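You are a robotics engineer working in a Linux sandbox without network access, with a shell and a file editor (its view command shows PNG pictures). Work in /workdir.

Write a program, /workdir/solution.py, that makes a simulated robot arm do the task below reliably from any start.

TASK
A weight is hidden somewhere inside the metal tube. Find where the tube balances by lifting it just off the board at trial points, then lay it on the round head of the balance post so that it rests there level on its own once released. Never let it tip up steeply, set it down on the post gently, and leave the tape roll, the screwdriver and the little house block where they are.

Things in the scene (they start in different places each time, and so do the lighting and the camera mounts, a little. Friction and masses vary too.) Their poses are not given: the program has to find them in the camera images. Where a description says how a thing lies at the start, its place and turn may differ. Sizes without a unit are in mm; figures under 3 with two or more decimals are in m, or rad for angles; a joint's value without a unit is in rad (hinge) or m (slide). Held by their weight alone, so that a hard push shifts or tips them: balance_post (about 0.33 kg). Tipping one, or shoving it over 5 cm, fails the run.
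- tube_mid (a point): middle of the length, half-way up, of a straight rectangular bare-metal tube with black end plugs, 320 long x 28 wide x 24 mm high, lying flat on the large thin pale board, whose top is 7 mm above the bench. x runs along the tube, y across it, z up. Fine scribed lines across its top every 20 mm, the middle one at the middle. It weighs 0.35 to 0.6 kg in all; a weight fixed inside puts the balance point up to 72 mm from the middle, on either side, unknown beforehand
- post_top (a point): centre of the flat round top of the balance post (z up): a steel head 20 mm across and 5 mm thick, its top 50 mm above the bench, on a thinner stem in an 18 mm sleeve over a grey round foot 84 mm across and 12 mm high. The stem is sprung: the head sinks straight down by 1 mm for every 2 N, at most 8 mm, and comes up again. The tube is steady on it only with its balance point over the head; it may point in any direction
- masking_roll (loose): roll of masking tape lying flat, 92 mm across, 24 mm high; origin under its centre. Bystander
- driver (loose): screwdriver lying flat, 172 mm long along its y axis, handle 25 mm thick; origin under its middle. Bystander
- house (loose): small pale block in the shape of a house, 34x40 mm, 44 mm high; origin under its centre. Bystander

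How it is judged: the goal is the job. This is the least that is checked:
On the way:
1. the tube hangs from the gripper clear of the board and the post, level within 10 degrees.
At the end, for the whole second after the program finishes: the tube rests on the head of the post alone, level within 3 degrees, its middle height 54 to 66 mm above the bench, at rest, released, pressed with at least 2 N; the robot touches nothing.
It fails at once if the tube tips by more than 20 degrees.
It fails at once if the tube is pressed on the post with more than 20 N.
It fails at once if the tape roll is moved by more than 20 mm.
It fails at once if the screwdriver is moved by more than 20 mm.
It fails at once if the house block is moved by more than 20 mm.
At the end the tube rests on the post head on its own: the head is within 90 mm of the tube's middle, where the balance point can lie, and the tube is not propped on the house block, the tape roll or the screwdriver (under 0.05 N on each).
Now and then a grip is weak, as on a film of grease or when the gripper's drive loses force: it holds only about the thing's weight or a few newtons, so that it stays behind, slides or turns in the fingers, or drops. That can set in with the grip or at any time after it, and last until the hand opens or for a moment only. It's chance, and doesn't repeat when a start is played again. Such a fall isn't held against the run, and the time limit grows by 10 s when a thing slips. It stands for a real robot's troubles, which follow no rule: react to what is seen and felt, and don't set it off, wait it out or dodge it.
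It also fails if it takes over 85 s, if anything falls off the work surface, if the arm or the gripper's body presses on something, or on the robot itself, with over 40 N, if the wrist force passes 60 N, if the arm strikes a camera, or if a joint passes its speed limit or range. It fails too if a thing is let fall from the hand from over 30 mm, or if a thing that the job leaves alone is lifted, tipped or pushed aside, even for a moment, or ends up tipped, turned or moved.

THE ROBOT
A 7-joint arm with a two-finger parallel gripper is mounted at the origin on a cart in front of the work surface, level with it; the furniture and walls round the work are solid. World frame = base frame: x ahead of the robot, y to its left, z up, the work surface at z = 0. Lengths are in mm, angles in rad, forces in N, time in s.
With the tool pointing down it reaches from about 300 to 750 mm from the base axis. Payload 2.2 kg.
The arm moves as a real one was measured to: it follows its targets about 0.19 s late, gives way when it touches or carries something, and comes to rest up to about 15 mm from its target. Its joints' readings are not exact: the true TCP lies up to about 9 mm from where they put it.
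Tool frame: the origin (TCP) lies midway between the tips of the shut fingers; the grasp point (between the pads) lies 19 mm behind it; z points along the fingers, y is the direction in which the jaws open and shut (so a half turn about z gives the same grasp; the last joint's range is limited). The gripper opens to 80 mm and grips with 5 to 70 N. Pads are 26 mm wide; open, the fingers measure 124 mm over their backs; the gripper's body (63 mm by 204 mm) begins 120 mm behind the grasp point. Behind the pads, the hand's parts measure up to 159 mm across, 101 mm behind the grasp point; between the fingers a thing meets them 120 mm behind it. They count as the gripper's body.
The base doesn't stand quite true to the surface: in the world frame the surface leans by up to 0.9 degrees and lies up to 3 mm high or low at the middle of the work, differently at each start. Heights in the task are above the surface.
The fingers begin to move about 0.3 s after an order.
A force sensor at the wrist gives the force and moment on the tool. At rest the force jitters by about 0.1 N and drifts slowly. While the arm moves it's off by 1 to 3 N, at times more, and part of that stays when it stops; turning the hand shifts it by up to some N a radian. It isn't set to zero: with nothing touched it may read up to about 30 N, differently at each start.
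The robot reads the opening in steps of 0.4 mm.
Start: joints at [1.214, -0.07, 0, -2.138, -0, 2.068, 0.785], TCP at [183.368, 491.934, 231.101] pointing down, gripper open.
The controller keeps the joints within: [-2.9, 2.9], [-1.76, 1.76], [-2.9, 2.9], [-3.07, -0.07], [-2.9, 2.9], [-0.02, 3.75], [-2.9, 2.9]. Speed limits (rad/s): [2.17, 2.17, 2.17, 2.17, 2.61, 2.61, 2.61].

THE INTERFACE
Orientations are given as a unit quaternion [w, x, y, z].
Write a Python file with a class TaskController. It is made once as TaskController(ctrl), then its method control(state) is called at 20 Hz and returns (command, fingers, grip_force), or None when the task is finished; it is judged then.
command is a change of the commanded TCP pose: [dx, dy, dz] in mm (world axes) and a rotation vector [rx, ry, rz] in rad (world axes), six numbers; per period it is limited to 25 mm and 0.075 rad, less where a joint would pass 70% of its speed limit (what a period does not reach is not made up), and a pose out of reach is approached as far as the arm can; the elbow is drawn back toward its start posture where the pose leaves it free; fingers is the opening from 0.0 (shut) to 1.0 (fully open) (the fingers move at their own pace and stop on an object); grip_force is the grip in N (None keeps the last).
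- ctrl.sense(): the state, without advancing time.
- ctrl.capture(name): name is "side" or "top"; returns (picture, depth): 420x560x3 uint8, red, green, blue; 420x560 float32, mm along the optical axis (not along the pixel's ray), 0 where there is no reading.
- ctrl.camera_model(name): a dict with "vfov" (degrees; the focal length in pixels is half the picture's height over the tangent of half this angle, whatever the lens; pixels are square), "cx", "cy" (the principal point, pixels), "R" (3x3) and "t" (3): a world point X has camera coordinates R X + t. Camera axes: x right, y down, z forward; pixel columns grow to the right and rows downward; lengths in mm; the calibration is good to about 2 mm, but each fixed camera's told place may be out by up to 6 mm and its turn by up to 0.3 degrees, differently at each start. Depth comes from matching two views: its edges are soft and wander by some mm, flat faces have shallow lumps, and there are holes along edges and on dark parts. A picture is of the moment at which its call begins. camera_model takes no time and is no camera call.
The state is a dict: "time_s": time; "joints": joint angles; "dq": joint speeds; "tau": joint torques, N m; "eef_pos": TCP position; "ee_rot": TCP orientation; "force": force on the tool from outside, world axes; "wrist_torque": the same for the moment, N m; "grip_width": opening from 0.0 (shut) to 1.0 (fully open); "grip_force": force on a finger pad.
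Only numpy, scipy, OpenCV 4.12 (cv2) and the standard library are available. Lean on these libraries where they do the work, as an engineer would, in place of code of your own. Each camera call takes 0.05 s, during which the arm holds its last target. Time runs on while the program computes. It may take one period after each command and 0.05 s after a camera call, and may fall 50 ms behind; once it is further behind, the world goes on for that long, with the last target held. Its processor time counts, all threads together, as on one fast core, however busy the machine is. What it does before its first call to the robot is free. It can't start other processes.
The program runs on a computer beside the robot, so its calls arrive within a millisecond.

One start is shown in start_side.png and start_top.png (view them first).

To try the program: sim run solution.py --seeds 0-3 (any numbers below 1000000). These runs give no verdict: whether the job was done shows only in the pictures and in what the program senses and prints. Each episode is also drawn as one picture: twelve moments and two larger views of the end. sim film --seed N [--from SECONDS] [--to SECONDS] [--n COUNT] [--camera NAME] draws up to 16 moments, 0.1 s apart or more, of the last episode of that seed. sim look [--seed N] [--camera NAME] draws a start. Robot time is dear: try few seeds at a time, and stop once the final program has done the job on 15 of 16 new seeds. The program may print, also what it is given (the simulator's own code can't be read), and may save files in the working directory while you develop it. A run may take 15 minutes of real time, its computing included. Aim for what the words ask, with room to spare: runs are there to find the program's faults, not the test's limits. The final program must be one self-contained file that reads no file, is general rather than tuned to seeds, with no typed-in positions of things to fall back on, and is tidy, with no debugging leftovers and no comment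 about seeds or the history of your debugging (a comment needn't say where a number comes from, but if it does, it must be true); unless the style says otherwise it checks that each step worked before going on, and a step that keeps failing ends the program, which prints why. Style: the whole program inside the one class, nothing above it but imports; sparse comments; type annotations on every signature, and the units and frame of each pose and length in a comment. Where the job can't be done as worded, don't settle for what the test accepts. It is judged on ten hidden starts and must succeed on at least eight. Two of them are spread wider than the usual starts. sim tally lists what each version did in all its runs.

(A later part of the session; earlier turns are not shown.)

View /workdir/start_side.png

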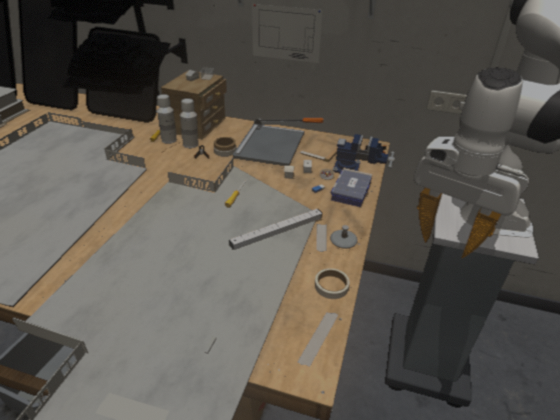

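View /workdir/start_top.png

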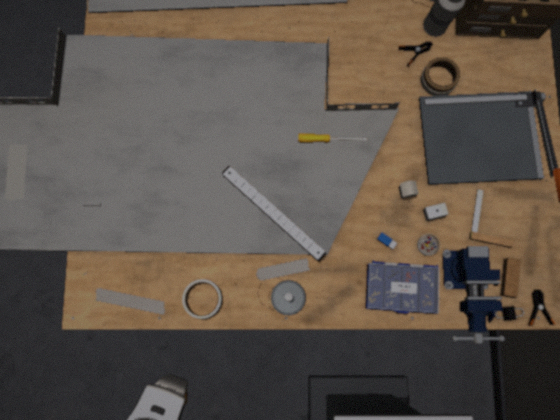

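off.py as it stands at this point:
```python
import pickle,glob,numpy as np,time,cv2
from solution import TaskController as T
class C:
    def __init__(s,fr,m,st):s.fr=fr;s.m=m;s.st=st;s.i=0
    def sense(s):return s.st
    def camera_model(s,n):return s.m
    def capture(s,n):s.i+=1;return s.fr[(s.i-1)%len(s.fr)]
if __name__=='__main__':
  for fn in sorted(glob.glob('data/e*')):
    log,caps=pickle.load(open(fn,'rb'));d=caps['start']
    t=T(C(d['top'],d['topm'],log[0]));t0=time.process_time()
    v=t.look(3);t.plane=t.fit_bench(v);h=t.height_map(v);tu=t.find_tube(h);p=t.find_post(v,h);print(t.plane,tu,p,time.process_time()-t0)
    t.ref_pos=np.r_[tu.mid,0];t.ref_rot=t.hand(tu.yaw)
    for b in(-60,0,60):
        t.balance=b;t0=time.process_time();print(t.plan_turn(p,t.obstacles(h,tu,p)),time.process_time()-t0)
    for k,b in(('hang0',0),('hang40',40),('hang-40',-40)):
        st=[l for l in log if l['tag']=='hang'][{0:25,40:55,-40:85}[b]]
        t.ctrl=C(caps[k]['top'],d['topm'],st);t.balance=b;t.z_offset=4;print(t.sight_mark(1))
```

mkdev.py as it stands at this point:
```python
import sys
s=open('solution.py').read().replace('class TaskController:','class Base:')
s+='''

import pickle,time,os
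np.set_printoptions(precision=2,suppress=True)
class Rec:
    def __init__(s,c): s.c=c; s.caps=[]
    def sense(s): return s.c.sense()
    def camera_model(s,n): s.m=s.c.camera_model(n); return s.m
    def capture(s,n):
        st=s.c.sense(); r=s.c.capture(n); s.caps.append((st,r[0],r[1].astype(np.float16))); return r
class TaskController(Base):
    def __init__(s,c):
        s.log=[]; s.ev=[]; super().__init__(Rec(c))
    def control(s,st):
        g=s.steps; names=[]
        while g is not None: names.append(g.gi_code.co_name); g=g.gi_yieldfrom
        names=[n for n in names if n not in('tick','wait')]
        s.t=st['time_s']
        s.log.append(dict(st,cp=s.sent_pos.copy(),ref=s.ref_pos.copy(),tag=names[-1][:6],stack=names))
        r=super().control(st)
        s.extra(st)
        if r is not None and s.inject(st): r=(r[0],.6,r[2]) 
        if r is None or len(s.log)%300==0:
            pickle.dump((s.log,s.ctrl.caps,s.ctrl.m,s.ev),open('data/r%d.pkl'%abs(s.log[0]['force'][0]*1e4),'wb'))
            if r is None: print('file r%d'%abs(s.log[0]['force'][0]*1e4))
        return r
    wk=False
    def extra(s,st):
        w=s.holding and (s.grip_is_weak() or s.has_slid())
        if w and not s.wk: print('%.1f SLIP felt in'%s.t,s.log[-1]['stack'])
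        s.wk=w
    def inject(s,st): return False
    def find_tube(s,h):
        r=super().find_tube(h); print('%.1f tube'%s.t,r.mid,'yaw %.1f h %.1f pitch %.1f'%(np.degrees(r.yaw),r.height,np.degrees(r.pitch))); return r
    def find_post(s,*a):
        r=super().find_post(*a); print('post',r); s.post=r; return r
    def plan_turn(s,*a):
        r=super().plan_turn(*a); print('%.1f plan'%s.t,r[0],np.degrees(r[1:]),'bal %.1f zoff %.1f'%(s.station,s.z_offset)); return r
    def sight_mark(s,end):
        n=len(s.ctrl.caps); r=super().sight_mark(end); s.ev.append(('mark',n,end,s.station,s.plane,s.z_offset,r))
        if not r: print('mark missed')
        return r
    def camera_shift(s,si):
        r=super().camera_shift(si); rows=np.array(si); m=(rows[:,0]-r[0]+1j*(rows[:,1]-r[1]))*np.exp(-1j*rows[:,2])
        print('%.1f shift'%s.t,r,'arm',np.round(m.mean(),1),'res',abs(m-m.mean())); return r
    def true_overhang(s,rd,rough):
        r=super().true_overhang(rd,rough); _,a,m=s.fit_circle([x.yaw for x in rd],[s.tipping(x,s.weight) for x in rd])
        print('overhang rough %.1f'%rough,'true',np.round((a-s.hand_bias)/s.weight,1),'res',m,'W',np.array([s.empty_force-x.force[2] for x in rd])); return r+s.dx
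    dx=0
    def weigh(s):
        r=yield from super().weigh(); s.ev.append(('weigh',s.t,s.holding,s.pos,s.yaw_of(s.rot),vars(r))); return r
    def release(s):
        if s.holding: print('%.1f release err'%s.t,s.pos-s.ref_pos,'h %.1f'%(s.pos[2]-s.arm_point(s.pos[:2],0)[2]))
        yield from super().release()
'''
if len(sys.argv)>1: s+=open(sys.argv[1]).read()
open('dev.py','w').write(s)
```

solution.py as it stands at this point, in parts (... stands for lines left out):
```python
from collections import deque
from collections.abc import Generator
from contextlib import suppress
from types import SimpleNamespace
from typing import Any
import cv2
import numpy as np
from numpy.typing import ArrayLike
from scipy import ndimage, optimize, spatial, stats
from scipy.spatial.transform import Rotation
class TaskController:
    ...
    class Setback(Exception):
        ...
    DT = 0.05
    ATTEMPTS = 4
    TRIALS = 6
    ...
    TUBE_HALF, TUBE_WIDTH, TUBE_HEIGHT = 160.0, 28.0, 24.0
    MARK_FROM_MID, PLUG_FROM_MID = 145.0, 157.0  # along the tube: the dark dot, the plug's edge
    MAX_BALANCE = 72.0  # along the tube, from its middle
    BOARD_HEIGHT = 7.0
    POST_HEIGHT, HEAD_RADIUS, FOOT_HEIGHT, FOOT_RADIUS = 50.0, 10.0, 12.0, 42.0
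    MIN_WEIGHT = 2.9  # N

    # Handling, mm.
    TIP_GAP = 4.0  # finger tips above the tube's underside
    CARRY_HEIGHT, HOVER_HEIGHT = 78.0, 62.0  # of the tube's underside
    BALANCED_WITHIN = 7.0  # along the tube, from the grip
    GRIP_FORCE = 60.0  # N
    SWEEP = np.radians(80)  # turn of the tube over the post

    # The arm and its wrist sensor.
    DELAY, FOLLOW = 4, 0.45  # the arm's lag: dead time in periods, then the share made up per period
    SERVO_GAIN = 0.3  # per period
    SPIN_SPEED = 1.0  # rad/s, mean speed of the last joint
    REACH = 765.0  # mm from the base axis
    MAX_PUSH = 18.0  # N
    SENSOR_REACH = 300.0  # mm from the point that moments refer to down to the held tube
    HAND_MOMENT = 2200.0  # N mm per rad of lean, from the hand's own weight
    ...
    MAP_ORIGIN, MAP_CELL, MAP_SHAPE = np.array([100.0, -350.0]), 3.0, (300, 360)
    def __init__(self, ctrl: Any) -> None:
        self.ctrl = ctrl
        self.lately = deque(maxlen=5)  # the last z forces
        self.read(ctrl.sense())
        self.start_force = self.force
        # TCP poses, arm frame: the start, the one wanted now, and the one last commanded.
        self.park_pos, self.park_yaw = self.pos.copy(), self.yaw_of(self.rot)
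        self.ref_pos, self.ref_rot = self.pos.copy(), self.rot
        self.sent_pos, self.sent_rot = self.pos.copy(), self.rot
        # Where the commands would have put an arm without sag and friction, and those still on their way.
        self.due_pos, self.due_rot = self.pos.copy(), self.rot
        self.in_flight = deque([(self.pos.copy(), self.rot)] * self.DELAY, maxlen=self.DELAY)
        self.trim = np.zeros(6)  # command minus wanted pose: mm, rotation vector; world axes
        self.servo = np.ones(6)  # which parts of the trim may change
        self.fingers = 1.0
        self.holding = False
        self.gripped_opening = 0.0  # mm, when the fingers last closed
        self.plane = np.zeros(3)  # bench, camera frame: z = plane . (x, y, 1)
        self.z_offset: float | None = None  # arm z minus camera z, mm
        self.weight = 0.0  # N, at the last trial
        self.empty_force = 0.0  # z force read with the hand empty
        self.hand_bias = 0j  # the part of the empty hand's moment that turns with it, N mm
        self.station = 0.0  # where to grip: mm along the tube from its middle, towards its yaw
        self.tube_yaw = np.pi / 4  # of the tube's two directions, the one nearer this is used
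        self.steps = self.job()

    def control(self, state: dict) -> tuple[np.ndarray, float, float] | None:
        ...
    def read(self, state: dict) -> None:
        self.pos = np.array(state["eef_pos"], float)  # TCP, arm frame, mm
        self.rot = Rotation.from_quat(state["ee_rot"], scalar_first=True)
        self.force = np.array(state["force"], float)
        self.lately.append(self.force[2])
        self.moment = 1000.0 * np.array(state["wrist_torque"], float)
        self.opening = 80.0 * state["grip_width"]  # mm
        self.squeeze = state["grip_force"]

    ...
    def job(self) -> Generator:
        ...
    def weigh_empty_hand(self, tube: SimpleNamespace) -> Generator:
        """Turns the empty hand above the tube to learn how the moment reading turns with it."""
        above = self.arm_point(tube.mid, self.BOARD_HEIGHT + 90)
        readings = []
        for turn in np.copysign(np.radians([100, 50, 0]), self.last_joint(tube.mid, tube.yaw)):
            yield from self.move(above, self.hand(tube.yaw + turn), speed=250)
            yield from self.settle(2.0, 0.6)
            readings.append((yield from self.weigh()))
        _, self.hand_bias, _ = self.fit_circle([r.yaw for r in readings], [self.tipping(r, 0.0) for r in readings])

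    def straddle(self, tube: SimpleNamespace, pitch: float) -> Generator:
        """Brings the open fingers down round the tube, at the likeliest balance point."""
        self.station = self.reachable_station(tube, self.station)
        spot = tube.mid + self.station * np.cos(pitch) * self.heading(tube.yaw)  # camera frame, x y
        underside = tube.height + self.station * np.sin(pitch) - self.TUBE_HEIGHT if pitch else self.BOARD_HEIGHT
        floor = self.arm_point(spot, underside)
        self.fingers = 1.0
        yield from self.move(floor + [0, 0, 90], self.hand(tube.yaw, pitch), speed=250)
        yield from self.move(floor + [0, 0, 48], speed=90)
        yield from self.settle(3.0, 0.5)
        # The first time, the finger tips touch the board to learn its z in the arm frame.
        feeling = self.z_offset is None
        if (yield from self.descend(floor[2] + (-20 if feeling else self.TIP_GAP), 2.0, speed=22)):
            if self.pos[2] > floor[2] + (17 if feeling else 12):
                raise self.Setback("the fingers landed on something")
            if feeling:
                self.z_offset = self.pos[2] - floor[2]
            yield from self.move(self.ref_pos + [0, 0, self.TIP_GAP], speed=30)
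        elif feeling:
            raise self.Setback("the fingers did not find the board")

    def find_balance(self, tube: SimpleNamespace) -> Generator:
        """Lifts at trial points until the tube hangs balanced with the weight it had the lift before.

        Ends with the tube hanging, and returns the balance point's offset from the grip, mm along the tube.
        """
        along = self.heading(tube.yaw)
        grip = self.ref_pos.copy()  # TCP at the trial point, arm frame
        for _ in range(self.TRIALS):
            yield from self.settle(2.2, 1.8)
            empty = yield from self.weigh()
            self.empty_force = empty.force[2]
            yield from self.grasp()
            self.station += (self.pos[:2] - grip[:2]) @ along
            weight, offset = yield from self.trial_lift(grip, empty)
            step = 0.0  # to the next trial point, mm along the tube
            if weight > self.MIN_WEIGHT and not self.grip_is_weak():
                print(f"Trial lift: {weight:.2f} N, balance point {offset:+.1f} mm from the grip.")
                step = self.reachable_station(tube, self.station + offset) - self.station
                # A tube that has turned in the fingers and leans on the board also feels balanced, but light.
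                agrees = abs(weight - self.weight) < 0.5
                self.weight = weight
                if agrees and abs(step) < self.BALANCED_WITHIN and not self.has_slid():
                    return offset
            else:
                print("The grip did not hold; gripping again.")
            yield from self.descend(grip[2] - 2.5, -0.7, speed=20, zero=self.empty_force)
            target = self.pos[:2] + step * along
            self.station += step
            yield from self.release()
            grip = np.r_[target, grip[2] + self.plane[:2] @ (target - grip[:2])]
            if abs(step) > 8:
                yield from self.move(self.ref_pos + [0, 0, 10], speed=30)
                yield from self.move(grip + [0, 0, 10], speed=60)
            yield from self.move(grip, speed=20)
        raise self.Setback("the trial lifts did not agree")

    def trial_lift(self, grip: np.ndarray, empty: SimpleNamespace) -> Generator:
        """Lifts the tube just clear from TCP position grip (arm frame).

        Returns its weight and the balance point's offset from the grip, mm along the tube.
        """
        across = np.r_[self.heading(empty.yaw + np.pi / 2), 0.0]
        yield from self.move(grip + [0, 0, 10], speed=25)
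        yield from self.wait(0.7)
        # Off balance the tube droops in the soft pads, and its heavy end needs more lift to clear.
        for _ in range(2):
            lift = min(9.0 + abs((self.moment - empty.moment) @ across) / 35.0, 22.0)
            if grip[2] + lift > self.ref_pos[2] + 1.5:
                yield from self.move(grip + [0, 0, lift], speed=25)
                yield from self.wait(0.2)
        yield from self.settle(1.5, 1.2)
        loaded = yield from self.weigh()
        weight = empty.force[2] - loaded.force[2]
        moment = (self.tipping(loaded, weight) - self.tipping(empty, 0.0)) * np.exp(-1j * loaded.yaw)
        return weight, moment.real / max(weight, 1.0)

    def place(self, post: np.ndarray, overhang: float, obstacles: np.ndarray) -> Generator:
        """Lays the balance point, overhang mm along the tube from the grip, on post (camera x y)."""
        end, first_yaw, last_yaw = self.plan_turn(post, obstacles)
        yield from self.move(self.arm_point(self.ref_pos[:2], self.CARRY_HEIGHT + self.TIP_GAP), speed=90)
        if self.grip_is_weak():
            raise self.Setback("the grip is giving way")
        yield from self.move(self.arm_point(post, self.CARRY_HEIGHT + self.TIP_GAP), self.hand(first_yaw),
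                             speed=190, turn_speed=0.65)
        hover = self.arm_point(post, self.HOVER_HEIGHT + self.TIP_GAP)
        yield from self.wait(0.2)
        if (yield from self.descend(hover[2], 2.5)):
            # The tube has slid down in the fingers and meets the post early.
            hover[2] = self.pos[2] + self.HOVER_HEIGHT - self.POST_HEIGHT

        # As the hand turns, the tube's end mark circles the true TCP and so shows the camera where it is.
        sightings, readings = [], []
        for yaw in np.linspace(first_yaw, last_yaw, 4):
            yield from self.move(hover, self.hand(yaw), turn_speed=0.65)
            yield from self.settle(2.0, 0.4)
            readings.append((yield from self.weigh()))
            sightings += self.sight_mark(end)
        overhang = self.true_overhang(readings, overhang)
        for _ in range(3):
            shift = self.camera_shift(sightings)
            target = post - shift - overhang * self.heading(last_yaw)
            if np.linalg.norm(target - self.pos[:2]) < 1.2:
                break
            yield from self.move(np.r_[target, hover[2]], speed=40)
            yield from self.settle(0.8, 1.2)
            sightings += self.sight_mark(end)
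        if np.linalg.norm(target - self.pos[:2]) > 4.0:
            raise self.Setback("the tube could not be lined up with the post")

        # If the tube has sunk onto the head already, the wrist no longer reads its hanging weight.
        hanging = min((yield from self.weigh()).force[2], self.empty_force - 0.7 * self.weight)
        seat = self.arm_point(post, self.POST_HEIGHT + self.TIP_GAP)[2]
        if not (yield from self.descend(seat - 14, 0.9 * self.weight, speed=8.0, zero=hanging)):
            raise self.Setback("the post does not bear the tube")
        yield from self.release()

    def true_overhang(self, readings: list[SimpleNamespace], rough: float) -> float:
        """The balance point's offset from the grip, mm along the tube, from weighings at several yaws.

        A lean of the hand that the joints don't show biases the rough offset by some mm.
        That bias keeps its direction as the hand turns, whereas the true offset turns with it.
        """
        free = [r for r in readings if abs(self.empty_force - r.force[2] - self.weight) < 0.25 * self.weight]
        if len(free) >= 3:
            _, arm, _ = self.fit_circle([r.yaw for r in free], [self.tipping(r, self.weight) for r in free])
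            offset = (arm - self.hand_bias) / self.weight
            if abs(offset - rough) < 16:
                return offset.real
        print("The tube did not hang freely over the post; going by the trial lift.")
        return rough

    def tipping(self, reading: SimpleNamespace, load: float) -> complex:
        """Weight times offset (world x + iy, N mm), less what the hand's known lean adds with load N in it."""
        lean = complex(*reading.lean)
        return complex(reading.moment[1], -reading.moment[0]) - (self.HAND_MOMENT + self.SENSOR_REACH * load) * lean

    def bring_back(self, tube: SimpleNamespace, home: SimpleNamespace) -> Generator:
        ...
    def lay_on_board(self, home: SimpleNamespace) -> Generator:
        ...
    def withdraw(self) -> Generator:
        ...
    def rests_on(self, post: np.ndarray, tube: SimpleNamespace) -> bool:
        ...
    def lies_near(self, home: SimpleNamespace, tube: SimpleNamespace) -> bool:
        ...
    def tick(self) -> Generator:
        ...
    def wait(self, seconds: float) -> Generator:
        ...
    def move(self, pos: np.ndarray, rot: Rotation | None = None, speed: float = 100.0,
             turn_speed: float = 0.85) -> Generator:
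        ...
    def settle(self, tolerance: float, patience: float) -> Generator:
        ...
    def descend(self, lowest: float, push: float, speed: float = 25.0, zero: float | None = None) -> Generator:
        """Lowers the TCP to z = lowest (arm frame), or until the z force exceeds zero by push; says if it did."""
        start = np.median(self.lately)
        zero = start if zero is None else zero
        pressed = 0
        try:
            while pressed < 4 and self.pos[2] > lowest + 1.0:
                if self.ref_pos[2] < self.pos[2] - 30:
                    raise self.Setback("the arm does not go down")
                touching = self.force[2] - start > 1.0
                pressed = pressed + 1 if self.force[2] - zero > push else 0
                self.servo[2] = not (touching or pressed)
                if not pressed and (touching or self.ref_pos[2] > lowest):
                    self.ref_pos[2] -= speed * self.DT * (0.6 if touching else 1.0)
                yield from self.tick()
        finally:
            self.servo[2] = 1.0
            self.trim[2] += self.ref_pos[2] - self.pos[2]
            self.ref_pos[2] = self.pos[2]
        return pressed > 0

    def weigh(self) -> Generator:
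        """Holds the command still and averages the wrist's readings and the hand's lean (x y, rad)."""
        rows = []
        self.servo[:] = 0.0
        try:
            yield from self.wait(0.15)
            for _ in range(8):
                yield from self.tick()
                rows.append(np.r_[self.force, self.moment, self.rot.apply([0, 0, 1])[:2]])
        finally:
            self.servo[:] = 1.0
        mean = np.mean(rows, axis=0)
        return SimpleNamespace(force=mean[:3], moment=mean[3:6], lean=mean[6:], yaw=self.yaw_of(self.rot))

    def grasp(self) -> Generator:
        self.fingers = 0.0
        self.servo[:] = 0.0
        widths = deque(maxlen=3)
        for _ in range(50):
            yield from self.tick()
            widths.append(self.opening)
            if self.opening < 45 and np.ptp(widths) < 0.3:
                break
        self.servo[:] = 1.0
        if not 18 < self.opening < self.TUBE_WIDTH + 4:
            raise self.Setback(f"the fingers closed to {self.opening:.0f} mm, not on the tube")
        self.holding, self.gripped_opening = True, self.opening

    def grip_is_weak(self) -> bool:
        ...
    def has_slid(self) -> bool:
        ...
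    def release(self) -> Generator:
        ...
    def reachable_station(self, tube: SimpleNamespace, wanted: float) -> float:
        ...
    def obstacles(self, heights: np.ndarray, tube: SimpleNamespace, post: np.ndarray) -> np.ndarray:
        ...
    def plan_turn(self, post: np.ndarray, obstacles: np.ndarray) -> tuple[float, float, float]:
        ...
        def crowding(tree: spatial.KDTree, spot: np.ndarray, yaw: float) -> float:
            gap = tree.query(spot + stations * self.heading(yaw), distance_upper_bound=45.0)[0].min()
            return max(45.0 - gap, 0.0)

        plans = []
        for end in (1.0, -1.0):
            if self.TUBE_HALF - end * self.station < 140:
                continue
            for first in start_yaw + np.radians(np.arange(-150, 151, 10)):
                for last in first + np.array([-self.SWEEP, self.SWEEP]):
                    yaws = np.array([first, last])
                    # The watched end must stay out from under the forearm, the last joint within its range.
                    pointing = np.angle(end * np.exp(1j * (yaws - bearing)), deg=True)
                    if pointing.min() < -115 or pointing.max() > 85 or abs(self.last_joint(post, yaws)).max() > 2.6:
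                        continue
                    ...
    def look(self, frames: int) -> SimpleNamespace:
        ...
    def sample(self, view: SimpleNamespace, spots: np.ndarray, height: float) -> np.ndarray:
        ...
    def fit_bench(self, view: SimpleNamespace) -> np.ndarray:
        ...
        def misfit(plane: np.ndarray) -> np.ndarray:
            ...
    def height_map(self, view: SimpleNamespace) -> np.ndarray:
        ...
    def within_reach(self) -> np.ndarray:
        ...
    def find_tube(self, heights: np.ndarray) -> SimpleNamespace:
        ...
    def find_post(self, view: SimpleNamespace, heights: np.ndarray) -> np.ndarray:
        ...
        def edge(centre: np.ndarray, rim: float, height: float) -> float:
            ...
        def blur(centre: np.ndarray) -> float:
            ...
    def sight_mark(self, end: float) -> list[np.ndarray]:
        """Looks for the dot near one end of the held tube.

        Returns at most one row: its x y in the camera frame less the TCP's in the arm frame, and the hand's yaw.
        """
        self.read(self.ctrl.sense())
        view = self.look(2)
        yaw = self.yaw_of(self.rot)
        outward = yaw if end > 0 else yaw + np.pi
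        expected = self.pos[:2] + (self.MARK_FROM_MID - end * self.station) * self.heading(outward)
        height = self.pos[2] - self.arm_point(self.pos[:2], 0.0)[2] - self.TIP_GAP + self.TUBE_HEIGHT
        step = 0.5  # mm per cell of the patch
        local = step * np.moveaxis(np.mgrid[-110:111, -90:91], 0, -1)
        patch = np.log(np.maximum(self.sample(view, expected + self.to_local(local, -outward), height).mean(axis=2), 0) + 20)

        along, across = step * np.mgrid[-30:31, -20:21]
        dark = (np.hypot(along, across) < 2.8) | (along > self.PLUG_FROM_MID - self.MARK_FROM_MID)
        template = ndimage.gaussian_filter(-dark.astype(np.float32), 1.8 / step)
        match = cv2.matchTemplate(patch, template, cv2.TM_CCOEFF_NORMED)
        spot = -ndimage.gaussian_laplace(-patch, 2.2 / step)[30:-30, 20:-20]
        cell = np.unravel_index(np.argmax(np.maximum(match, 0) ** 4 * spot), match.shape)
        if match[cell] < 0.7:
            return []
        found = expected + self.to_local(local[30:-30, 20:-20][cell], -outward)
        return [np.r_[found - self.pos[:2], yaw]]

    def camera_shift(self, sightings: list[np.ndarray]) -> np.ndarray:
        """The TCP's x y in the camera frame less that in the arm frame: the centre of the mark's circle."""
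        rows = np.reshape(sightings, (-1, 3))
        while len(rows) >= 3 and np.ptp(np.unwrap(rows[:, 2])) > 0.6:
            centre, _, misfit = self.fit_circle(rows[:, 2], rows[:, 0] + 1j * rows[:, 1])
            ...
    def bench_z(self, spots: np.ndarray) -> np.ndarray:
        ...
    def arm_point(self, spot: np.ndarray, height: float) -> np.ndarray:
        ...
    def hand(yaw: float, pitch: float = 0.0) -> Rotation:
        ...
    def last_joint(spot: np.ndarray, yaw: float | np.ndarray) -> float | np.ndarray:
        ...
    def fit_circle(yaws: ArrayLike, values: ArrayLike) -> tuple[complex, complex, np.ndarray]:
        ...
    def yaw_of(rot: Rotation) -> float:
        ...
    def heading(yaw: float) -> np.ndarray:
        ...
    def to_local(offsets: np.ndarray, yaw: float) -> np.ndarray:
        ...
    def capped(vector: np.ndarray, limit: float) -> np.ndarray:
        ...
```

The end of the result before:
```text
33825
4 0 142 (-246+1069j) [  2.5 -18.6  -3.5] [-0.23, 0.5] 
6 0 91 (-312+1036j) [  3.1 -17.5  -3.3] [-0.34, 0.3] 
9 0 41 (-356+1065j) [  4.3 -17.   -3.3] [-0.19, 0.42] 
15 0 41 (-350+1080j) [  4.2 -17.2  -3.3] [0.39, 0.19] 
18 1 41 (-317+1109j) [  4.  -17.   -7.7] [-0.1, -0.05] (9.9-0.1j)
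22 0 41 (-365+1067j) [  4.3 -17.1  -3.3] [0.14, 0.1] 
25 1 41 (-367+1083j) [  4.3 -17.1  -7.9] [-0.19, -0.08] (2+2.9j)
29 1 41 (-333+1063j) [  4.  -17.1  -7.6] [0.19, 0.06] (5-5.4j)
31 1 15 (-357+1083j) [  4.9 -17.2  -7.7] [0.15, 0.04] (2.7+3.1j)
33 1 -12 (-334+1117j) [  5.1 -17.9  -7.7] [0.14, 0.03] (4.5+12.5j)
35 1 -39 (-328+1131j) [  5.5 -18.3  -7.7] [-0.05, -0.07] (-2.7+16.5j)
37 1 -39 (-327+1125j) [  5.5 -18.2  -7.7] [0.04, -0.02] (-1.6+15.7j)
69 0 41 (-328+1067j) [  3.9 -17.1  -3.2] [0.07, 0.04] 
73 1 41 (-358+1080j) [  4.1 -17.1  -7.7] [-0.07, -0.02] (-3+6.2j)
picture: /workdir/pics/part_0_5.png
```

```bash
cd /workdir; cat > nz.py <<'E'
import pickle,sys,numpy as np,cv2
from scipy.spatial.transform import Rotation as Rot
ims=[]
for f,t1 in (('33825',39),('2501',39),('75191',41)):
    log,caps,m,ev=pickle.load(open('data/r%s.pkl'%f,'rb'));log=[l for l in log if 2.5<l['time_s']<t1]
    g=lambda k:np.array([l[k] for l in log]);t=g('time_s');R=Rot.from_quat(g('ee_rot'),scalar_first=True).as_matrix()
    yaw=np.arctan2(R[:,1,0],R[:,0,0]);lean=R[:,0,2]+1j*R[:,1,2];M=g('wrist_torque')*1000;F=g('force')
    hold=g('grip_force')>20
    v=M[:,1]-1j*M[:,0]-(2200+1400*hold)*lean
    k=(t>3.5)&(t<9.5);A=np.c_[np.ones(len(t)),np.exp(1j*yaw)];x=np.linalg.lstsq(A[k],v[k],rcond=None)[0];r=v-A@x;print(x)
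    fx=F[:,0]+1j*F[:,1];x=np.linalg.lstsq(A[k],fx[k],rcond=None)[0];fr=fx-A@x
    im=np.full((440,1800,3),255,np.uint8);X=(t-2.5)*1800/39
    for y in range(-60,61,20):cv2.line(im,(0,130-2*y),(1800,130-2*y),(220,)*3)
    def P(y,c):cv2.polylines(im,[np.c_[X,y].astype(np.int32)],0,c,1,cv2.LINE_AA)
    P(130-2*np.clip(r.real,-65,65),(0,0,255));P(130-2*np.clip(r.imag,-65,65),(0,150,0))
    P(310-50*np.clip(fr.real,-1,1),(0,0,255));P(310-50*np.clip(fr.imag,-1,1),(0,150,0))
    dq=g('dq');P(435-np.minimum(np.linalg.norm(dq[:,:6],axis=1)*400,70),(255,0,0));P(435-np.minimum(abs(dq[:,6])*60,70),(0,0,0))
    for i,l in enumerate(log):
        if l['tag']=='weigh':im[:8,int(X[i]):int(X[i])+3]=0
    ims.append(im)
cv2.imwrite('a.png',np.vstack(ims))
E
python3 nz.py
```

View /workdir/a.png

```text
[-300.147814  +1108.15423142j  -68.45489241   +5.50909047j]
[-39.97517971 -27.36779406j 250.12557886-149.81217475j]
[-102.29530407-58.97816553j  -85.82799585+98.75451514j]
```

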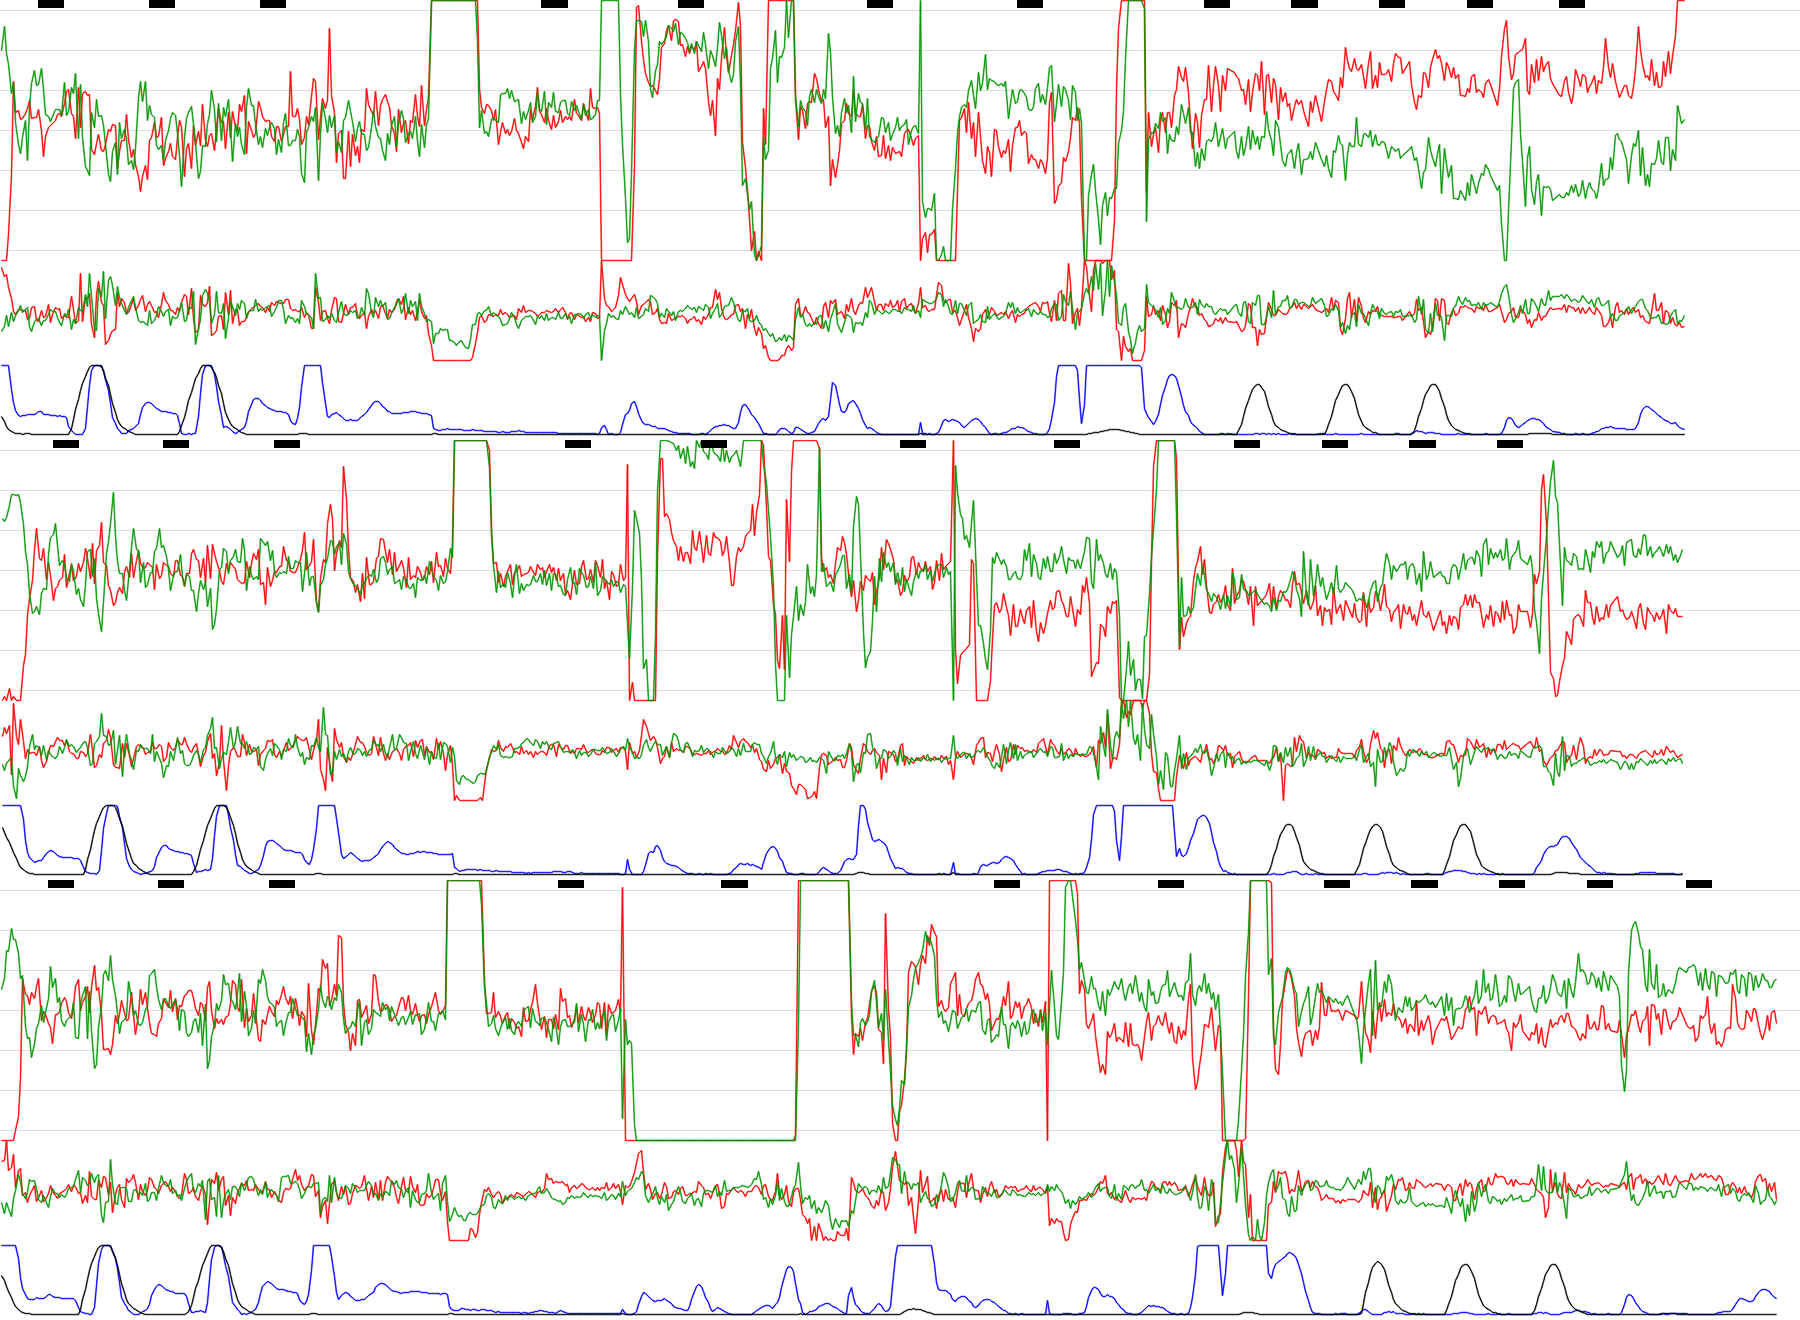

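```bash
cd /workdir; cat > nz2.py <<'E'
import pickle,sys,numpy as np,glob
from scipy.spatial.transform import Rotation as Rot
for f in ('33825','2501','75191','47512'):
    log,caps,m,ev=pickle.load(open('data/r%s.pkl'%f,'rb'))
    g=lambda k:np.array([l[k] for l in log]);t=g('time_s');R=Rot.from_quat(g('ee_rot'),scalar_first=True).as_matrix()
    yaw=np.unwrap(np.arctan2(R[:,1,0],R[:,0,0]));lean=R[:,0,2]+1j*R[:,1,2];M=g('wrist_torque')*1000
    hold=g('grip_force')>20;v=M[:,1]-1j*M[:,0]-(2200+1400*hold)*lean;w=np.gradient(yaw,t);e=np.exp(1j*yaw)
    T=[x[1] for x in ev if x[0]=='weigh'];H=[x[1] for x in ev if x[0]=='weigh' and x[2] and np.hypot(*x[3][:2])<560][:4]
    o=[]
    for k in((t>T[0]-.5)&(t<T[2]),(t>H[0]-.5)&(t<H[3])):
        x=np.linalg.lstsq(np.c_[e*0+1,e,e*w][k],v[k],rcond=None)[0];y=np.linalg.lstsq(np.c_[e*0+1,e][k],v[k],rcond=None)[0]
        print(f,np.round(x[1:],1),'lag',np.round(x[2]/x[1],3),np.round(y[1],1));o.append(y[1])
    print('  c',np.round((o[1]-o[0])/4.7,1))
E
python3 nz2.py
```

```text
33825 [-70.3+3.6j   5.1-2.2j] lag (-0.074+0.027j) (-71.7+4.5j)
33825 [-57.5+11.8j  -7.2 -5.7j] lag (0.101+0.119j) (-55.8+12.9j)
  c (3.4+1.8j)
2501 [250.6-147.8j   2.   -0.9j] lag (0.008+0.001j) (250.1-147.5j)
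2501 [230.9-151.4j  -5.7  +3.j ] lag (-0.023-0.002j) (232.1-152.1j)
  c (-3.8-1j)
75191 [-85.9+99.1j   0.5 -3.8j] lag (-0.024+0.016j) (-85.8+100.2j)
75191 [-96.8+97.3j  -3.5 -0.6j] lag (0.015+0.021j) (-96.1+97.4j)
  c (-2.2-0.6j)
47512 [409. +385.7j   2.2  -3.6j] lag (-0.001-0.007j) (408.5+386.8j)
47512 [401.6+383.3j   4.4  +1.7j] lag (0.008-0.003j) (402.6+383.8j)
  c (-1.3-0.7j)
```

```bash
cd /workdir; python3 - <<'E'
import pickle,numpy as np
from solution import TaskController as T
from off import C
np.set_printoptions(precision=1,suppress=True,linewidth=200)
for f in ('2501','75191','47512','167509','76109'):
    log,caps,m,ev=pickle.load(open('data/r%s.pkl'%f,'rb'))
    L=[l for l in log if 'place' in l['stack']];i=max(i for i,l in enumerate(L) if l['tag']=='weigh');L=L[i:]
    print(f)
    for l in L[::7]:print('  ',l['tag'],l['eef_pos'][:2]-l['ref'][:2],'z %.1f'%l['eef_pos'][2],l['force']-L[0]['force'])
    fr=[(c[1],c[2].astype(np.float32)) for c in caps];mk=[e for e in ev if e[0]=='mark'][-1]
    st=dict(caps[mk[1]][0]);t=T(C(fr[-2:],m,st));t.plane,t.z_offset,t.station=mk[4],mk[5],mk[3];t.TIP_GAP=st['eef_pos'][2]-t.arm_point(st['eef_pos'][:2],0)[2]-47.6
    print(' final mark minus hover mark',t.sight_mark(mk[2])[0][:2]-mk[6][0][:2],' hover to target',L[0]['ref'][:2]-st['eef_pos'][:2])
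E
```

```text
2501
   weigh [ 0.9 -0.1] z 70.7 [0. 0. 0.]
   descen [ 0.9 -0.1] z 70.7 [0.  0.1 0.1]
   descen [ 0.3 -0.1] z 70.4 [ 0.2  0.1 -0.2]
   descen [-3.1 -1.3] z 67.5 [ 0.4  0.3 -0.1]
   descen [-3.6 -1.4] z 63.1 [-0.  -0.   0.2]
   descen [-0.7 -0.2] z 59.0 [ 0.1  0.3 -0.1]
   descen [0.3 0.2] z 56.9 [-0.3  0.3  1. ]
   descen [0.8 0.5] z 56.3 [-0.2  0.   1.9]
   descen [0.7 0.5] z 56.0 [ 0.  -0.1  2.5]
   descen [0.7 0.5] z 55.6 [0.  0.1 3.2]
   descen [0.7 0.5] z 55.2 [0.1 0.1 4.2]
   descen [0.7 0.5] z 54.9 [0.2 0.2 4.5]
   releas [0.7 0.5] z 54.9 [0.3 0.2 4.6]
 final mark minus hover mark [0.2 0.5]  hover to target [-0.9  0.2]
75191
   weigh [-0.3 -0.2] z 72.5 [0. 0. 0.]
   descen [-0.9 -0.5] z 72.0 [-0.4  0.1 -0. ]
   descen [-1.8 -0.9] z 70.7 [-0.3 -0.2  0.1]
   descen [-1.6 -0.9] z 68.3 [ 0.  -0.1  0.2]
   descen [-1.6 -0.9] z 62.3 [-0.1 -0.3 -0.1]
   descen [-1.2 -0.8] z 59.6 [-0.1 -0.1  0.2]
   descen [-0.7 -0.6] z 58.2 [-0.5 -0.1  1.5]
   descen [-0.2 -0.4] z 57.7 [-0.6 -0.2  2.3]
   descen [ 0.5 -0.2] z 57.3 [-0.7 -0.3  3.1]
   descen [ 0.5 -0.2] z 56.9 [-0.9 -0.3  4. ]
   descen [ 0.5 -0.2] z 56.4 [-1.1 -0.2  4.8]
   releas [ 0.5 -0.2] z 56.2 [-1.2  0.   5.1]
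   releas [1.7 0.3] z 56.7 [-0.1 -0.2  5.5]
 final mark minus hover mark [ 1.4 -0.6]  hover to target [ 0.4 -0.1]
47512
   weigh [-0.1 -0.2] z 71.9 [0. 0. 0.]
   descen [-0.  -0.4] z 71.9 [ 0.  -0.2 -0. ]
   descen [-1.3 -1. ] z 71.0 [0.3 0.  0.2]
   descen [-3.6 -2. ] z 68.9 [0.1 0.1 0.4]
   descen [-4.1 -2.2] z 63.7 [-0.1 -0.   0.3]
   descen [-1.4 -1. ] z 59.4 [-0.3 -0.   0.2]
   descen [-0.4 -0.5] z 57.7 [-0.4 -0.2  1.2]
   descen [ 0.  -0.3] z 57.3 [-0.5 -0.3  2.1]
   descen [ 0.1 -0.3] z 56.8 [-0.6 -0.2  3. ]
   descen [ 0.1 -0.3] z 56.4 [-0.8 -0.2  3.8]
   descen [ 0.1 -0.3] z 55.9 [-0.9 -0.2  4.5]
   releas [ 0.2 -0.2] z 55.7 [-1.  -0.3  5.1]
   releas [1.3 0.2] z 56.1 [-0.  -0.1  5.1]
 final mark minus hover mark [-0.6 -0.4]  hover to target [ 0.1 -0.1]
167509
   weigh [ 0.9 -0.4] z 75.3 [0. 0. 0.]
   descen [ 0.9 -0.5] z 75.3 [-0.2 -0.   0. ]
   descen [-0.2 -1.2] z 72.8 [-0.3 -0.2  0.4]
   descen [-1.6 -2. ] z 69.7 [-0.1 -0.2  0.1]
   descen [-1.4 -1.9] z 67.5 [-0.3 -0.2  0.3]
   descen [ 0.9 -0.2] z 63.8 [-0.2 -0.3  0.2]
   descen [1.6 0.3] z 61.0 [-0.3 -0.4  0.3]
   descen [1.5 0.3] z 59.9 [-0.5 -0.3  2.1]
   descen [1.5 0.3] z 59.5 [-0.1 -0.2  2.7]
   descen [1.4 0.3] z 59.2 [ 0.4 -0.4  3.2]
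   descen [1.2 0.3] z 59.0 [ 0.8 -0.2  3.7]
   descen [0.7 0.3] z 58.8 [ 0.7 -0.2  4.3]
   descen [0.6 0.3] z 58.4 [ 0.8 -0.1  4.8]
   releas [0.6 0.3] z 58.2 [ 0.7 -0.1  5.1]
   releas [-0.4  0.5] z 57.7 [-0.1 -0.1  5.3]
 final mark minus hover mark [0.1 0.5]  hover to target [-1.1  0.2]
76109
   weigh [-0.2 -0.4] z 75.2 [0. 0. 0.]
   descen [-0.6 -0.6] z 74.0 [-0.   0.  -0.1]
   descen [-1.1 -0.8] z 70.0 [0.1 0.3 0.3]
   descen [-1.  -0.7] z 67.6 [0.1 0.  0.3]
   descen [0.6 0.2] z 64.5 [ 0.2  0.1 -0.1]
   descen [1.2 0.6] z 61.6 [0.1 0.1 0.2]
   descen [1.8 1.1] z 60.4 [-0.  -0.1  1.5]
   descen [1.8 1.1] z 59.9 [0.  0.  2.5]
   descen [1.7 1.1] z 59.4 [0.5 0.2 3.2]
   descen [1.4 0.9] z 59.1 [0.7 0.3 3.8]
   descen [1.  0.7] z 58.7 [0.6 0.5 4.2]
   releas [0.8 0.5] z 58.5 [0.7 0.5 4.7]
   releas [0.5 0.4] z 58.3 [0.3 0.  4.7]
 final mark minus hover mark [1.5 0.5]  hover to target [0.3 0.4]
```

```bash
cd /workdir; cat > mk.py <<'E'
import pickle,numpy as np,glob,cv2
from scipy import ndimage
from solution import TaskController as T
from off import C
np.set_printoptions(precision=1,suppress=True,linewidth=200)
P=[]
for f in sorted(glob.glob('data/r*')):
    log,caps,m,ev=pickle.load(open(f,'rb'));o=[]
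    for mk in [e for e in ev if e[0]=='mark'][:4]+([e for e in ev if e[0]=='mark' and not e[6]]):
        if mk[1]+2>len(caps):continue
        fr=[(c[1],c[2].astype(np.float32)) for c in caps[mk[1]:mk[1]+2]];s=T(C(fr,m,caps[mk[1]][0]));s.plane,s.z_offset,s.station=mk[4],mk[5],mk[3];end=mk[2]
        view=s.look(2);yaw=s.yaw_of(s.rot);outward=yaw if end>0 else yaw+np.pi
        ex=s.pos[:2]+(145-end*s.station)*s.heading(outward);h=s.pos[2]-s.arm_point(s.pos[:2],0)[2]+20
        step=.5;local=step*np.moveaxis(np.mgrid[-110:111,-110:111],0,-1)
        raw=s.sample(view,ex+s.to_local(local,-outward),h);patch=np.log(np.maximum(raw.mean(2),0)+20)
        def f_(t,ha,hb):
            t=ndimage.gaussian_filter(t.astype(np.float32),3.6);M=cv2.matchTemplate(patch,t,cv2.TM_CCOEFF_NORMED);return M,local[ha:-ha,hb:-hb]
        a,b=step*np.mgrid[-30:31,-20:21];M,L=f_(-1.*((np.hypot(a,b)<2.8)|(a>12)),30,20);sp=ndimage.gaussian_laplace(patch,4.4)[30:-30,20:-20]
        c=np.unravel_index(np.argmax(np.maximum(M,0)**4*sp),M.shape);d=L[c];sc=M[c];spc=sp[c]
        a,b=step*np.mgrid[-34:35,-34:35];W=14 if mk[6] else 12
        M,L=f_(np.select([(abs(b)<W)&(a<12),(abs(b)<W)&(a<15.5)],[1,0],.55),34,34);c=np.unravel_index(M.argmax(),M.shape)
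        o.append('%.2f %.1f|%s %.2f'%(sc,spc*1e3,L[c]-d,M[c]))
        im=cv2.resize(np.clip(raw*1.2,0,255).astype(np.uint8),(150,150));cv2.circle(im,tuple((L[c][::-1]*1.357+75).astype(int).tolist()),2,(255,0,0));P.append(im)
    print(f[5:],*o,sep='   ')
while len(P)%12:P.append(P[0]*0)
cv2.imwrite('b.png',np.vstack([np.hstack(P[i:i+12]) for i in range(0,len(P),12)])[...,::-1])
E
python3 mk.py
```

View /workdir/b.png

```text
r112268.pkl   0.95 9.3|[-0.5  0. ] 0.93   0.97 8.7|[0. 0.] 0.93   0.95 9.2|[-0.5  0. ] 0.92   0.93 8.5|[-0.5  0.5] 0.96
r167509.pkl   0.96 9.1|[ 0.  -0.5] 0.95   0.96 9.2|[0.  0.5] 0.95   0.96 8.7|[-0.5  0. ] 0.95   0.96 8.3|[-0.5  0.5] 0.95
r22023.pkl   0.94 7.5|[-0.5 -2. ] 0.87   0.96 7.3|[-0.5 -1. ] 0.90   0.95 7.7|[-0.5 -1. ] 0.91   0.93 7.8|[-1. -1.] 0.93
r2501.pkl   0.96 9.5|[0.  0.5] 0.95   0.95 9.2|[-0.5 -0.5] 0.96   0.96 8.7|[0. 0.] 0.95   0.96 8.2|[0.  0.5] 0.96
r33825.pkl   0.96 8.9|[ 0.5 -0.5] 0.93   0.96 7.6|[ 0. -1.] 0.95   0.95 7.7|[0. 0.] 0.96   0.95 9.4|[-0.5 -0.5] 0.93
r40091.pkl   0.96 10.7|[-0.5  0. ] 0.91   0.95 9.5|[-0.5  0. ] 0.92   0.94 8.2|[-0.5  0. ] 0.94   0.95 9.5|[-0.5  0. ] 0.96
r47512.pkl   0.95 8.8|[-0.5 -0.5] 0.88   0.96 7.5|[ 0.5 -1. ] 0.96   0.96 8.0|[ 0. -1.] 0.97   0.93 6.6|[-0.5 -1. ] 0.95
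r5518.pkl   0.95 7.8|[-0.5  0.5] 0.95   0.95 8.2|[-0.5  0.5] 0.94   0.95 7.4|[-0.5  0.5] 0.94   0.93 7.6|[-1.   1.5] 0.92
r56963.pkl   0.97 8.8|[ 0.5 -0.5] 0.97   0.98 10.5|[0. 0.] 0.96   0.95 8.2|[-0.5  0. ] 0.96   0.96 8.7|[0. 0.] 0.95
r67665.pkl
r74036.pkl   0.98 10.5|[0. 0.] 0.94   0.96 7.9|[0.  0.5] 0.95   0.94 8.3|[-0.5  0.5] 0.94   0.96 7.9|[0. 1.] 0.95
r75191.pkl   0.94 8.0|[-0.5 -1. ] 0.95   0.95 7.2|[ 0.  -0.5] 0.97   0.97 8.0|[ 0.  -0.5] 0.95   0.96 8.5|[0. 0.] 0.97
r76109.pkl   0.96 8.2|[ 0. -1.] 0.95   0.96 7.3|[-0.5 -0.5] 0.94   0.95 5.8|[ 0.  -0.5] 0.97   0.97 7.1|[ 0.  -0.5] 0.96
```

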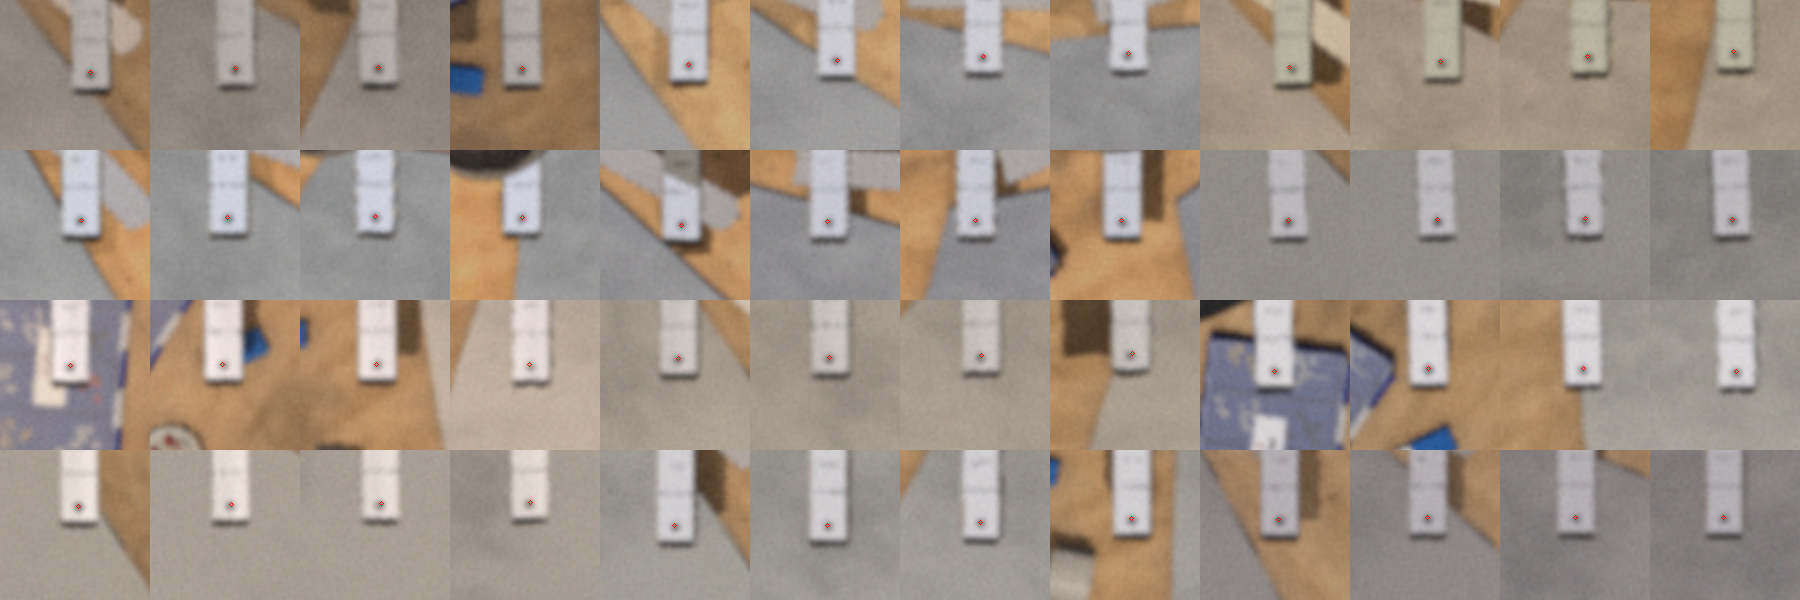

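```bash
cd /workdir; python3 - <<'E'
exec(open('ed.py').read())
rep("SWEEP = np.radians(80)","SWEEP = np.radians(110)")
rep("        self.lately = deque(maxlen=5)  # the last z forces\n","        self.readings: list[SimpleNamespace] = []  # of the wrist, one per period\n")
between("        self.force = np.array(state","        self.opening =",'''        self.force = np.array(state["force"], float)
        self.moment = 1000.0 * np.array(state["wrist_torque"], float)
        lean = complex(*self.rot.apply([0, 0, 1])[:2])  # of the fingers from straight down, world x + iy
        self.readings.append(SimpleNamespace(lift=self.force[2], moment=self.moment, lean=lean,
                                             yaw=self.yaw_of(self.rot)))
''')
rep("start = np.median(self.lately)","start = np.median([r.lift for r in self.readings[-5:]])")
between("    def weigh(self)","    def grasp(",'''    def weigh(self) -> Generator:
        """Holds the command still and returns the mean of the wrist's readings."""
        self.servo[:] = 0.0
        try:
            yield from self.wait(0.55)
        finally:
            self.servo[:] = 1.0
        lift, moment, lean, _ = zip(*(vars(r).values() for r in self.readings[-8:]))
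        return SimpleNamespace(lift=np.mean(lift), moment=np.mean(moment, axis=0), lean=np.mean(lean),
                               yaw=self.readings[-1].yaw)

''')
between("        readings = []\n        for turn","    def straddle",'''        turn = np.copysign(np.radians(140), self.last_joint(tube.mid, tube.yaw))
        yield from self.move(above, self.hand(tube.yaw + turn), speed=250)
        yield from self.settle(2.0, 0.6)
        begin = len(self.readings)
        yield from self.wait(0.3)
        yield from self.move(above, self.hand(tube.yaw))
        yield from self.wait(0.6)
        self.hand_bias = self.turning_moment(self.readings[begin:], 0.0)

''')
between("        sightings, readings = [], []","        for _ in range(3):",'''        yield from self.move(hover)
        yield from self.settle(1.5, 0.6)
        begin = len(self.readings)
        yield from self.wait(0.4)
        sightings = self.sight_mark(end)
        for yaw in np.linspace(first_yaw, last_yaw, 4)[1:]:
            yield from self.move(hover, self.hand(yaw), turn_speed=0.65)
            yield from self.wait(0.5)
            sightings += self.sight_mark(end)
        yield from self.wait(0.3)
        overhang = self.true_overhang(self.readings[begin:], overhang)
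''')
between("        free = [r for r in readings","            if abs(offset - rough)",'''        free = [r for r in readings if abs(self.empty_force - r.lift - self.weight) < 0.3 * self.weight]
        if len(free) > 0.6 * len(readings):
            offset = (self.turning_moment(free, self.weight) - self.hand_bias) / self.weight
''')
rep("from weighings at several yaws","from readings during a turn")
rep("    def tipping(",'''    def turning_moment(self, readings: list[SimpleNamespace], load: float) -> complex:
        """The part of the moment that turns with the hand: along + i across the tube, N mm."""
        return self.fit_circle([r.yaw for r in readings], [self.tipping(r, load) for r in readings])[1]

    def tipping(''')
rep("""        lean = complex(*reading.lean)
        return complex(reading.moment[1], -reading.moment[0]) - (self.HAND_MOMENT + self.SENSOR_REACH * load) * lean
""","""        from_lean = (self.HAND_MOMENT + self.SENSOR_REACH * load) * reading.lean
        return complex(reading.moment[1], -reading.moment[0]) - from_lean
""")
s=s.replace("empty.force[2]","empty.lift").replace("loaded.force[2]","loaded.lift").replace("self.weigh()).force[2]","self.weigh()).lift")
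rep("speed=8.0, zero=hanging","speed=7.0, zero=hanging")
rep("""                    if pointing.min() < -115 or pointing.max() > 85 or abs(self.last_joint(post, yaws)).max() > 2.6:
""","""                    if (pointing.min() < -115 or pointing.max() > 85 or np.ptp(pointing) > 180
                            or abs(self.last_joint(post, yaws)).max() > 2.6 or abs(last - start_yaw) > 2.9):
""")
between("        step = 0.5  # mm per cell","    def camera_shift",'''        step = 0.5  # mm per cell of the patch
        local = step * np.moveaxis(np.mgrid[-124:125, -100:101], 0, -1)
        colours = self.sample(view, expected + self.to_local(local, -outward), height)
        patch = np.log(np.maximum(colours.mean(axis=2), 0) + 20)

        along, across = step * abs(np.mgrid[0:69, -34:35]) - np.array([17.0, 0.0])[:, None, None]
        plug = along > self.PLUG_FROM_MID - self.MARK_FROM_MID
        dotted = ~(plug | (np.hypot(along, across) < 2.8)), (across <= 10) & (abs(along) <= 15)
        # A tube that has rolled over in a fall shows no dot, so the outline of its end stands in.
        outline = np.where((across < self.gripped_opening / 2 + 1) & (along < 15.5), ~plug, 0.55), across >= 0
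        for (shape, mask), least in ((dotted, 0.85), (outline, 0.75)):
            template = ndimage.gaussian_filter(shape.astype(np.float32), 1.8 / step)
            match = cv2.matchTemplate(patch, template, cv2.TM_CCOEFF_NORMED, mask=np.uint8(mask))
            _, score, _, (col, row) = cv2.minMaxLoc(np.nan_to_num(match, posinf=0.0))
            if score > least:
                found = expected + self.to_local(local[row + 34, col + 34], -outward)
                return [np.r_[found - self.pos[:2], yaw]]
        return []

''')
rep("""        along, across = step * abs(np.mgrid[0:69, -34:35]) - np.array([17.0, 0.0])[:, None, None]
""","""        along, across = step * np.mgrid[-34:35, -34:35]  # from the dot
        across = abs(across)
""")
save()
s=open('mkdev.py').read()
s=s.replace("'res',m,'W',np.array([s.empty_force-x.force[2] for x in rd]))","'rms %.1f W %.2f'%(m.std(),np.mean([s.empty_force-x.lift for x in rd])))")
open('mkdev.py','w').write(s)
E
cat > mk2.py <<'E'
import pickle,numpy as np,glob,cv2,time
from solution import TaskController as T
from off import C
np.set_printoptions(precision=1,suppress=True,linewidth=200)
for f in sorted(glob.glob('data/r*')):
    log,caps,m,ev=pickle.load(open(f,'rb'));o=[]
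    for mk in [e for e in ev if e[0]=='mark'][:5]:
        fr=[(c[1],c[2].astype(np.float32)) for c in caps[mk[1]:mk[1]+2]];s=T(C(fr,m,caps[mk[1]][0]));s.plane,s.z_offset,s.station=mk[4],mk[5],mk[3];s.gripped_opening=25.5
        t0=time.process_time();r=s.sight_mark(mk[2]);t0=time.process_time()-t0;o.append((r[0]-mk[6][0])[:2] if r else None)
    s=T(C([(c[1],c[2].astype(np.float32)) for c in caps[:4]],m,log[0]));v=s.look(4);s.plane=s.fit_bench(v);h=s.height_map(v);tu=s.find_tube(h)
    print(f[5:],*o,'%.2f'%t0)
    p=s.find_post(v,h);q=[]
    for b in(-70,0,70):
        s.station=b;s.ref_pos=np.r_[tu.mid+b*s.heading(tu.yaw),0];s.ref_rot=s.hand(tu.yaw);q.append(np.degrees(s.plan_turn(p,s.obstacles(h,tu,p))[1:]))
    print('      ',p,*q)
E
python3 mk2.py
```

```text
r112268.pkl [-0.3 -0.4] [-0.5 -0.2] [-1.  0.] [-0.9  0.5] [-0.2  0.7] 0.02
       [391.7 177.3] [ 83.6 -26.4] [ 83.6 -26.4] [ 93.6 203.6]
r167509.pkl [-0.3 -0.4] [-0.4 -0.3] [-0.4 -0.6] [-0.5  0.1] [-0.5  0.1] 0.02
       [412.4 256. ] [ 62.7 -47.3] [ 52.7 -57.3] [102.7 212.7]
r22023.pkl [-0.7 -0.7] [-0.5 -0.2] [-0.5 -0. ] [-0.5  0.1] [-0.5  0.1] 0.02
       [433.5 209.7] [ 67.2 -42.8] [ 67.2 -42.8] [ 97.2 207.2]
r2501.pkl [-0.3 -0.4] [-0.9 -0.5] [-0.5  0.5] [-0.5  0.2] [-0.5  0.2] 0.02
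       [443.7 201.1] [ 58.1 -51.9] [ 58.1 -51.9] [ 98.1 208.1]
r33825.pkl [-0.4 -0.3] [-0.5 -0.1] [-1.   0.2] [-0.4  0.3] [-0.4  0.3] 0.02
Traceback (most recent call last):
  File "/workdir/mk2.py", line 14, in <module>
    s.station=b;s.ref_pos=np.r_[tu.mid+b*s.heading(tu.yaw),0];s.ref_rot=s.hand(tu.yaw);q.append(np.degrees(s.plan_turn(p,s.obstacles(h,tu,p))[1:]))
                                                                                                           ~~~~~~~~~~~^^^^^^^^^^^^^^^^^^^^^^^
  File "/workdir/solution.py", line 503, in plan_turn
    raise self.Setback("there is no way to turn the tube over the post")
solution.TaskController.Setback: there is no way to turn the tube over the post
```

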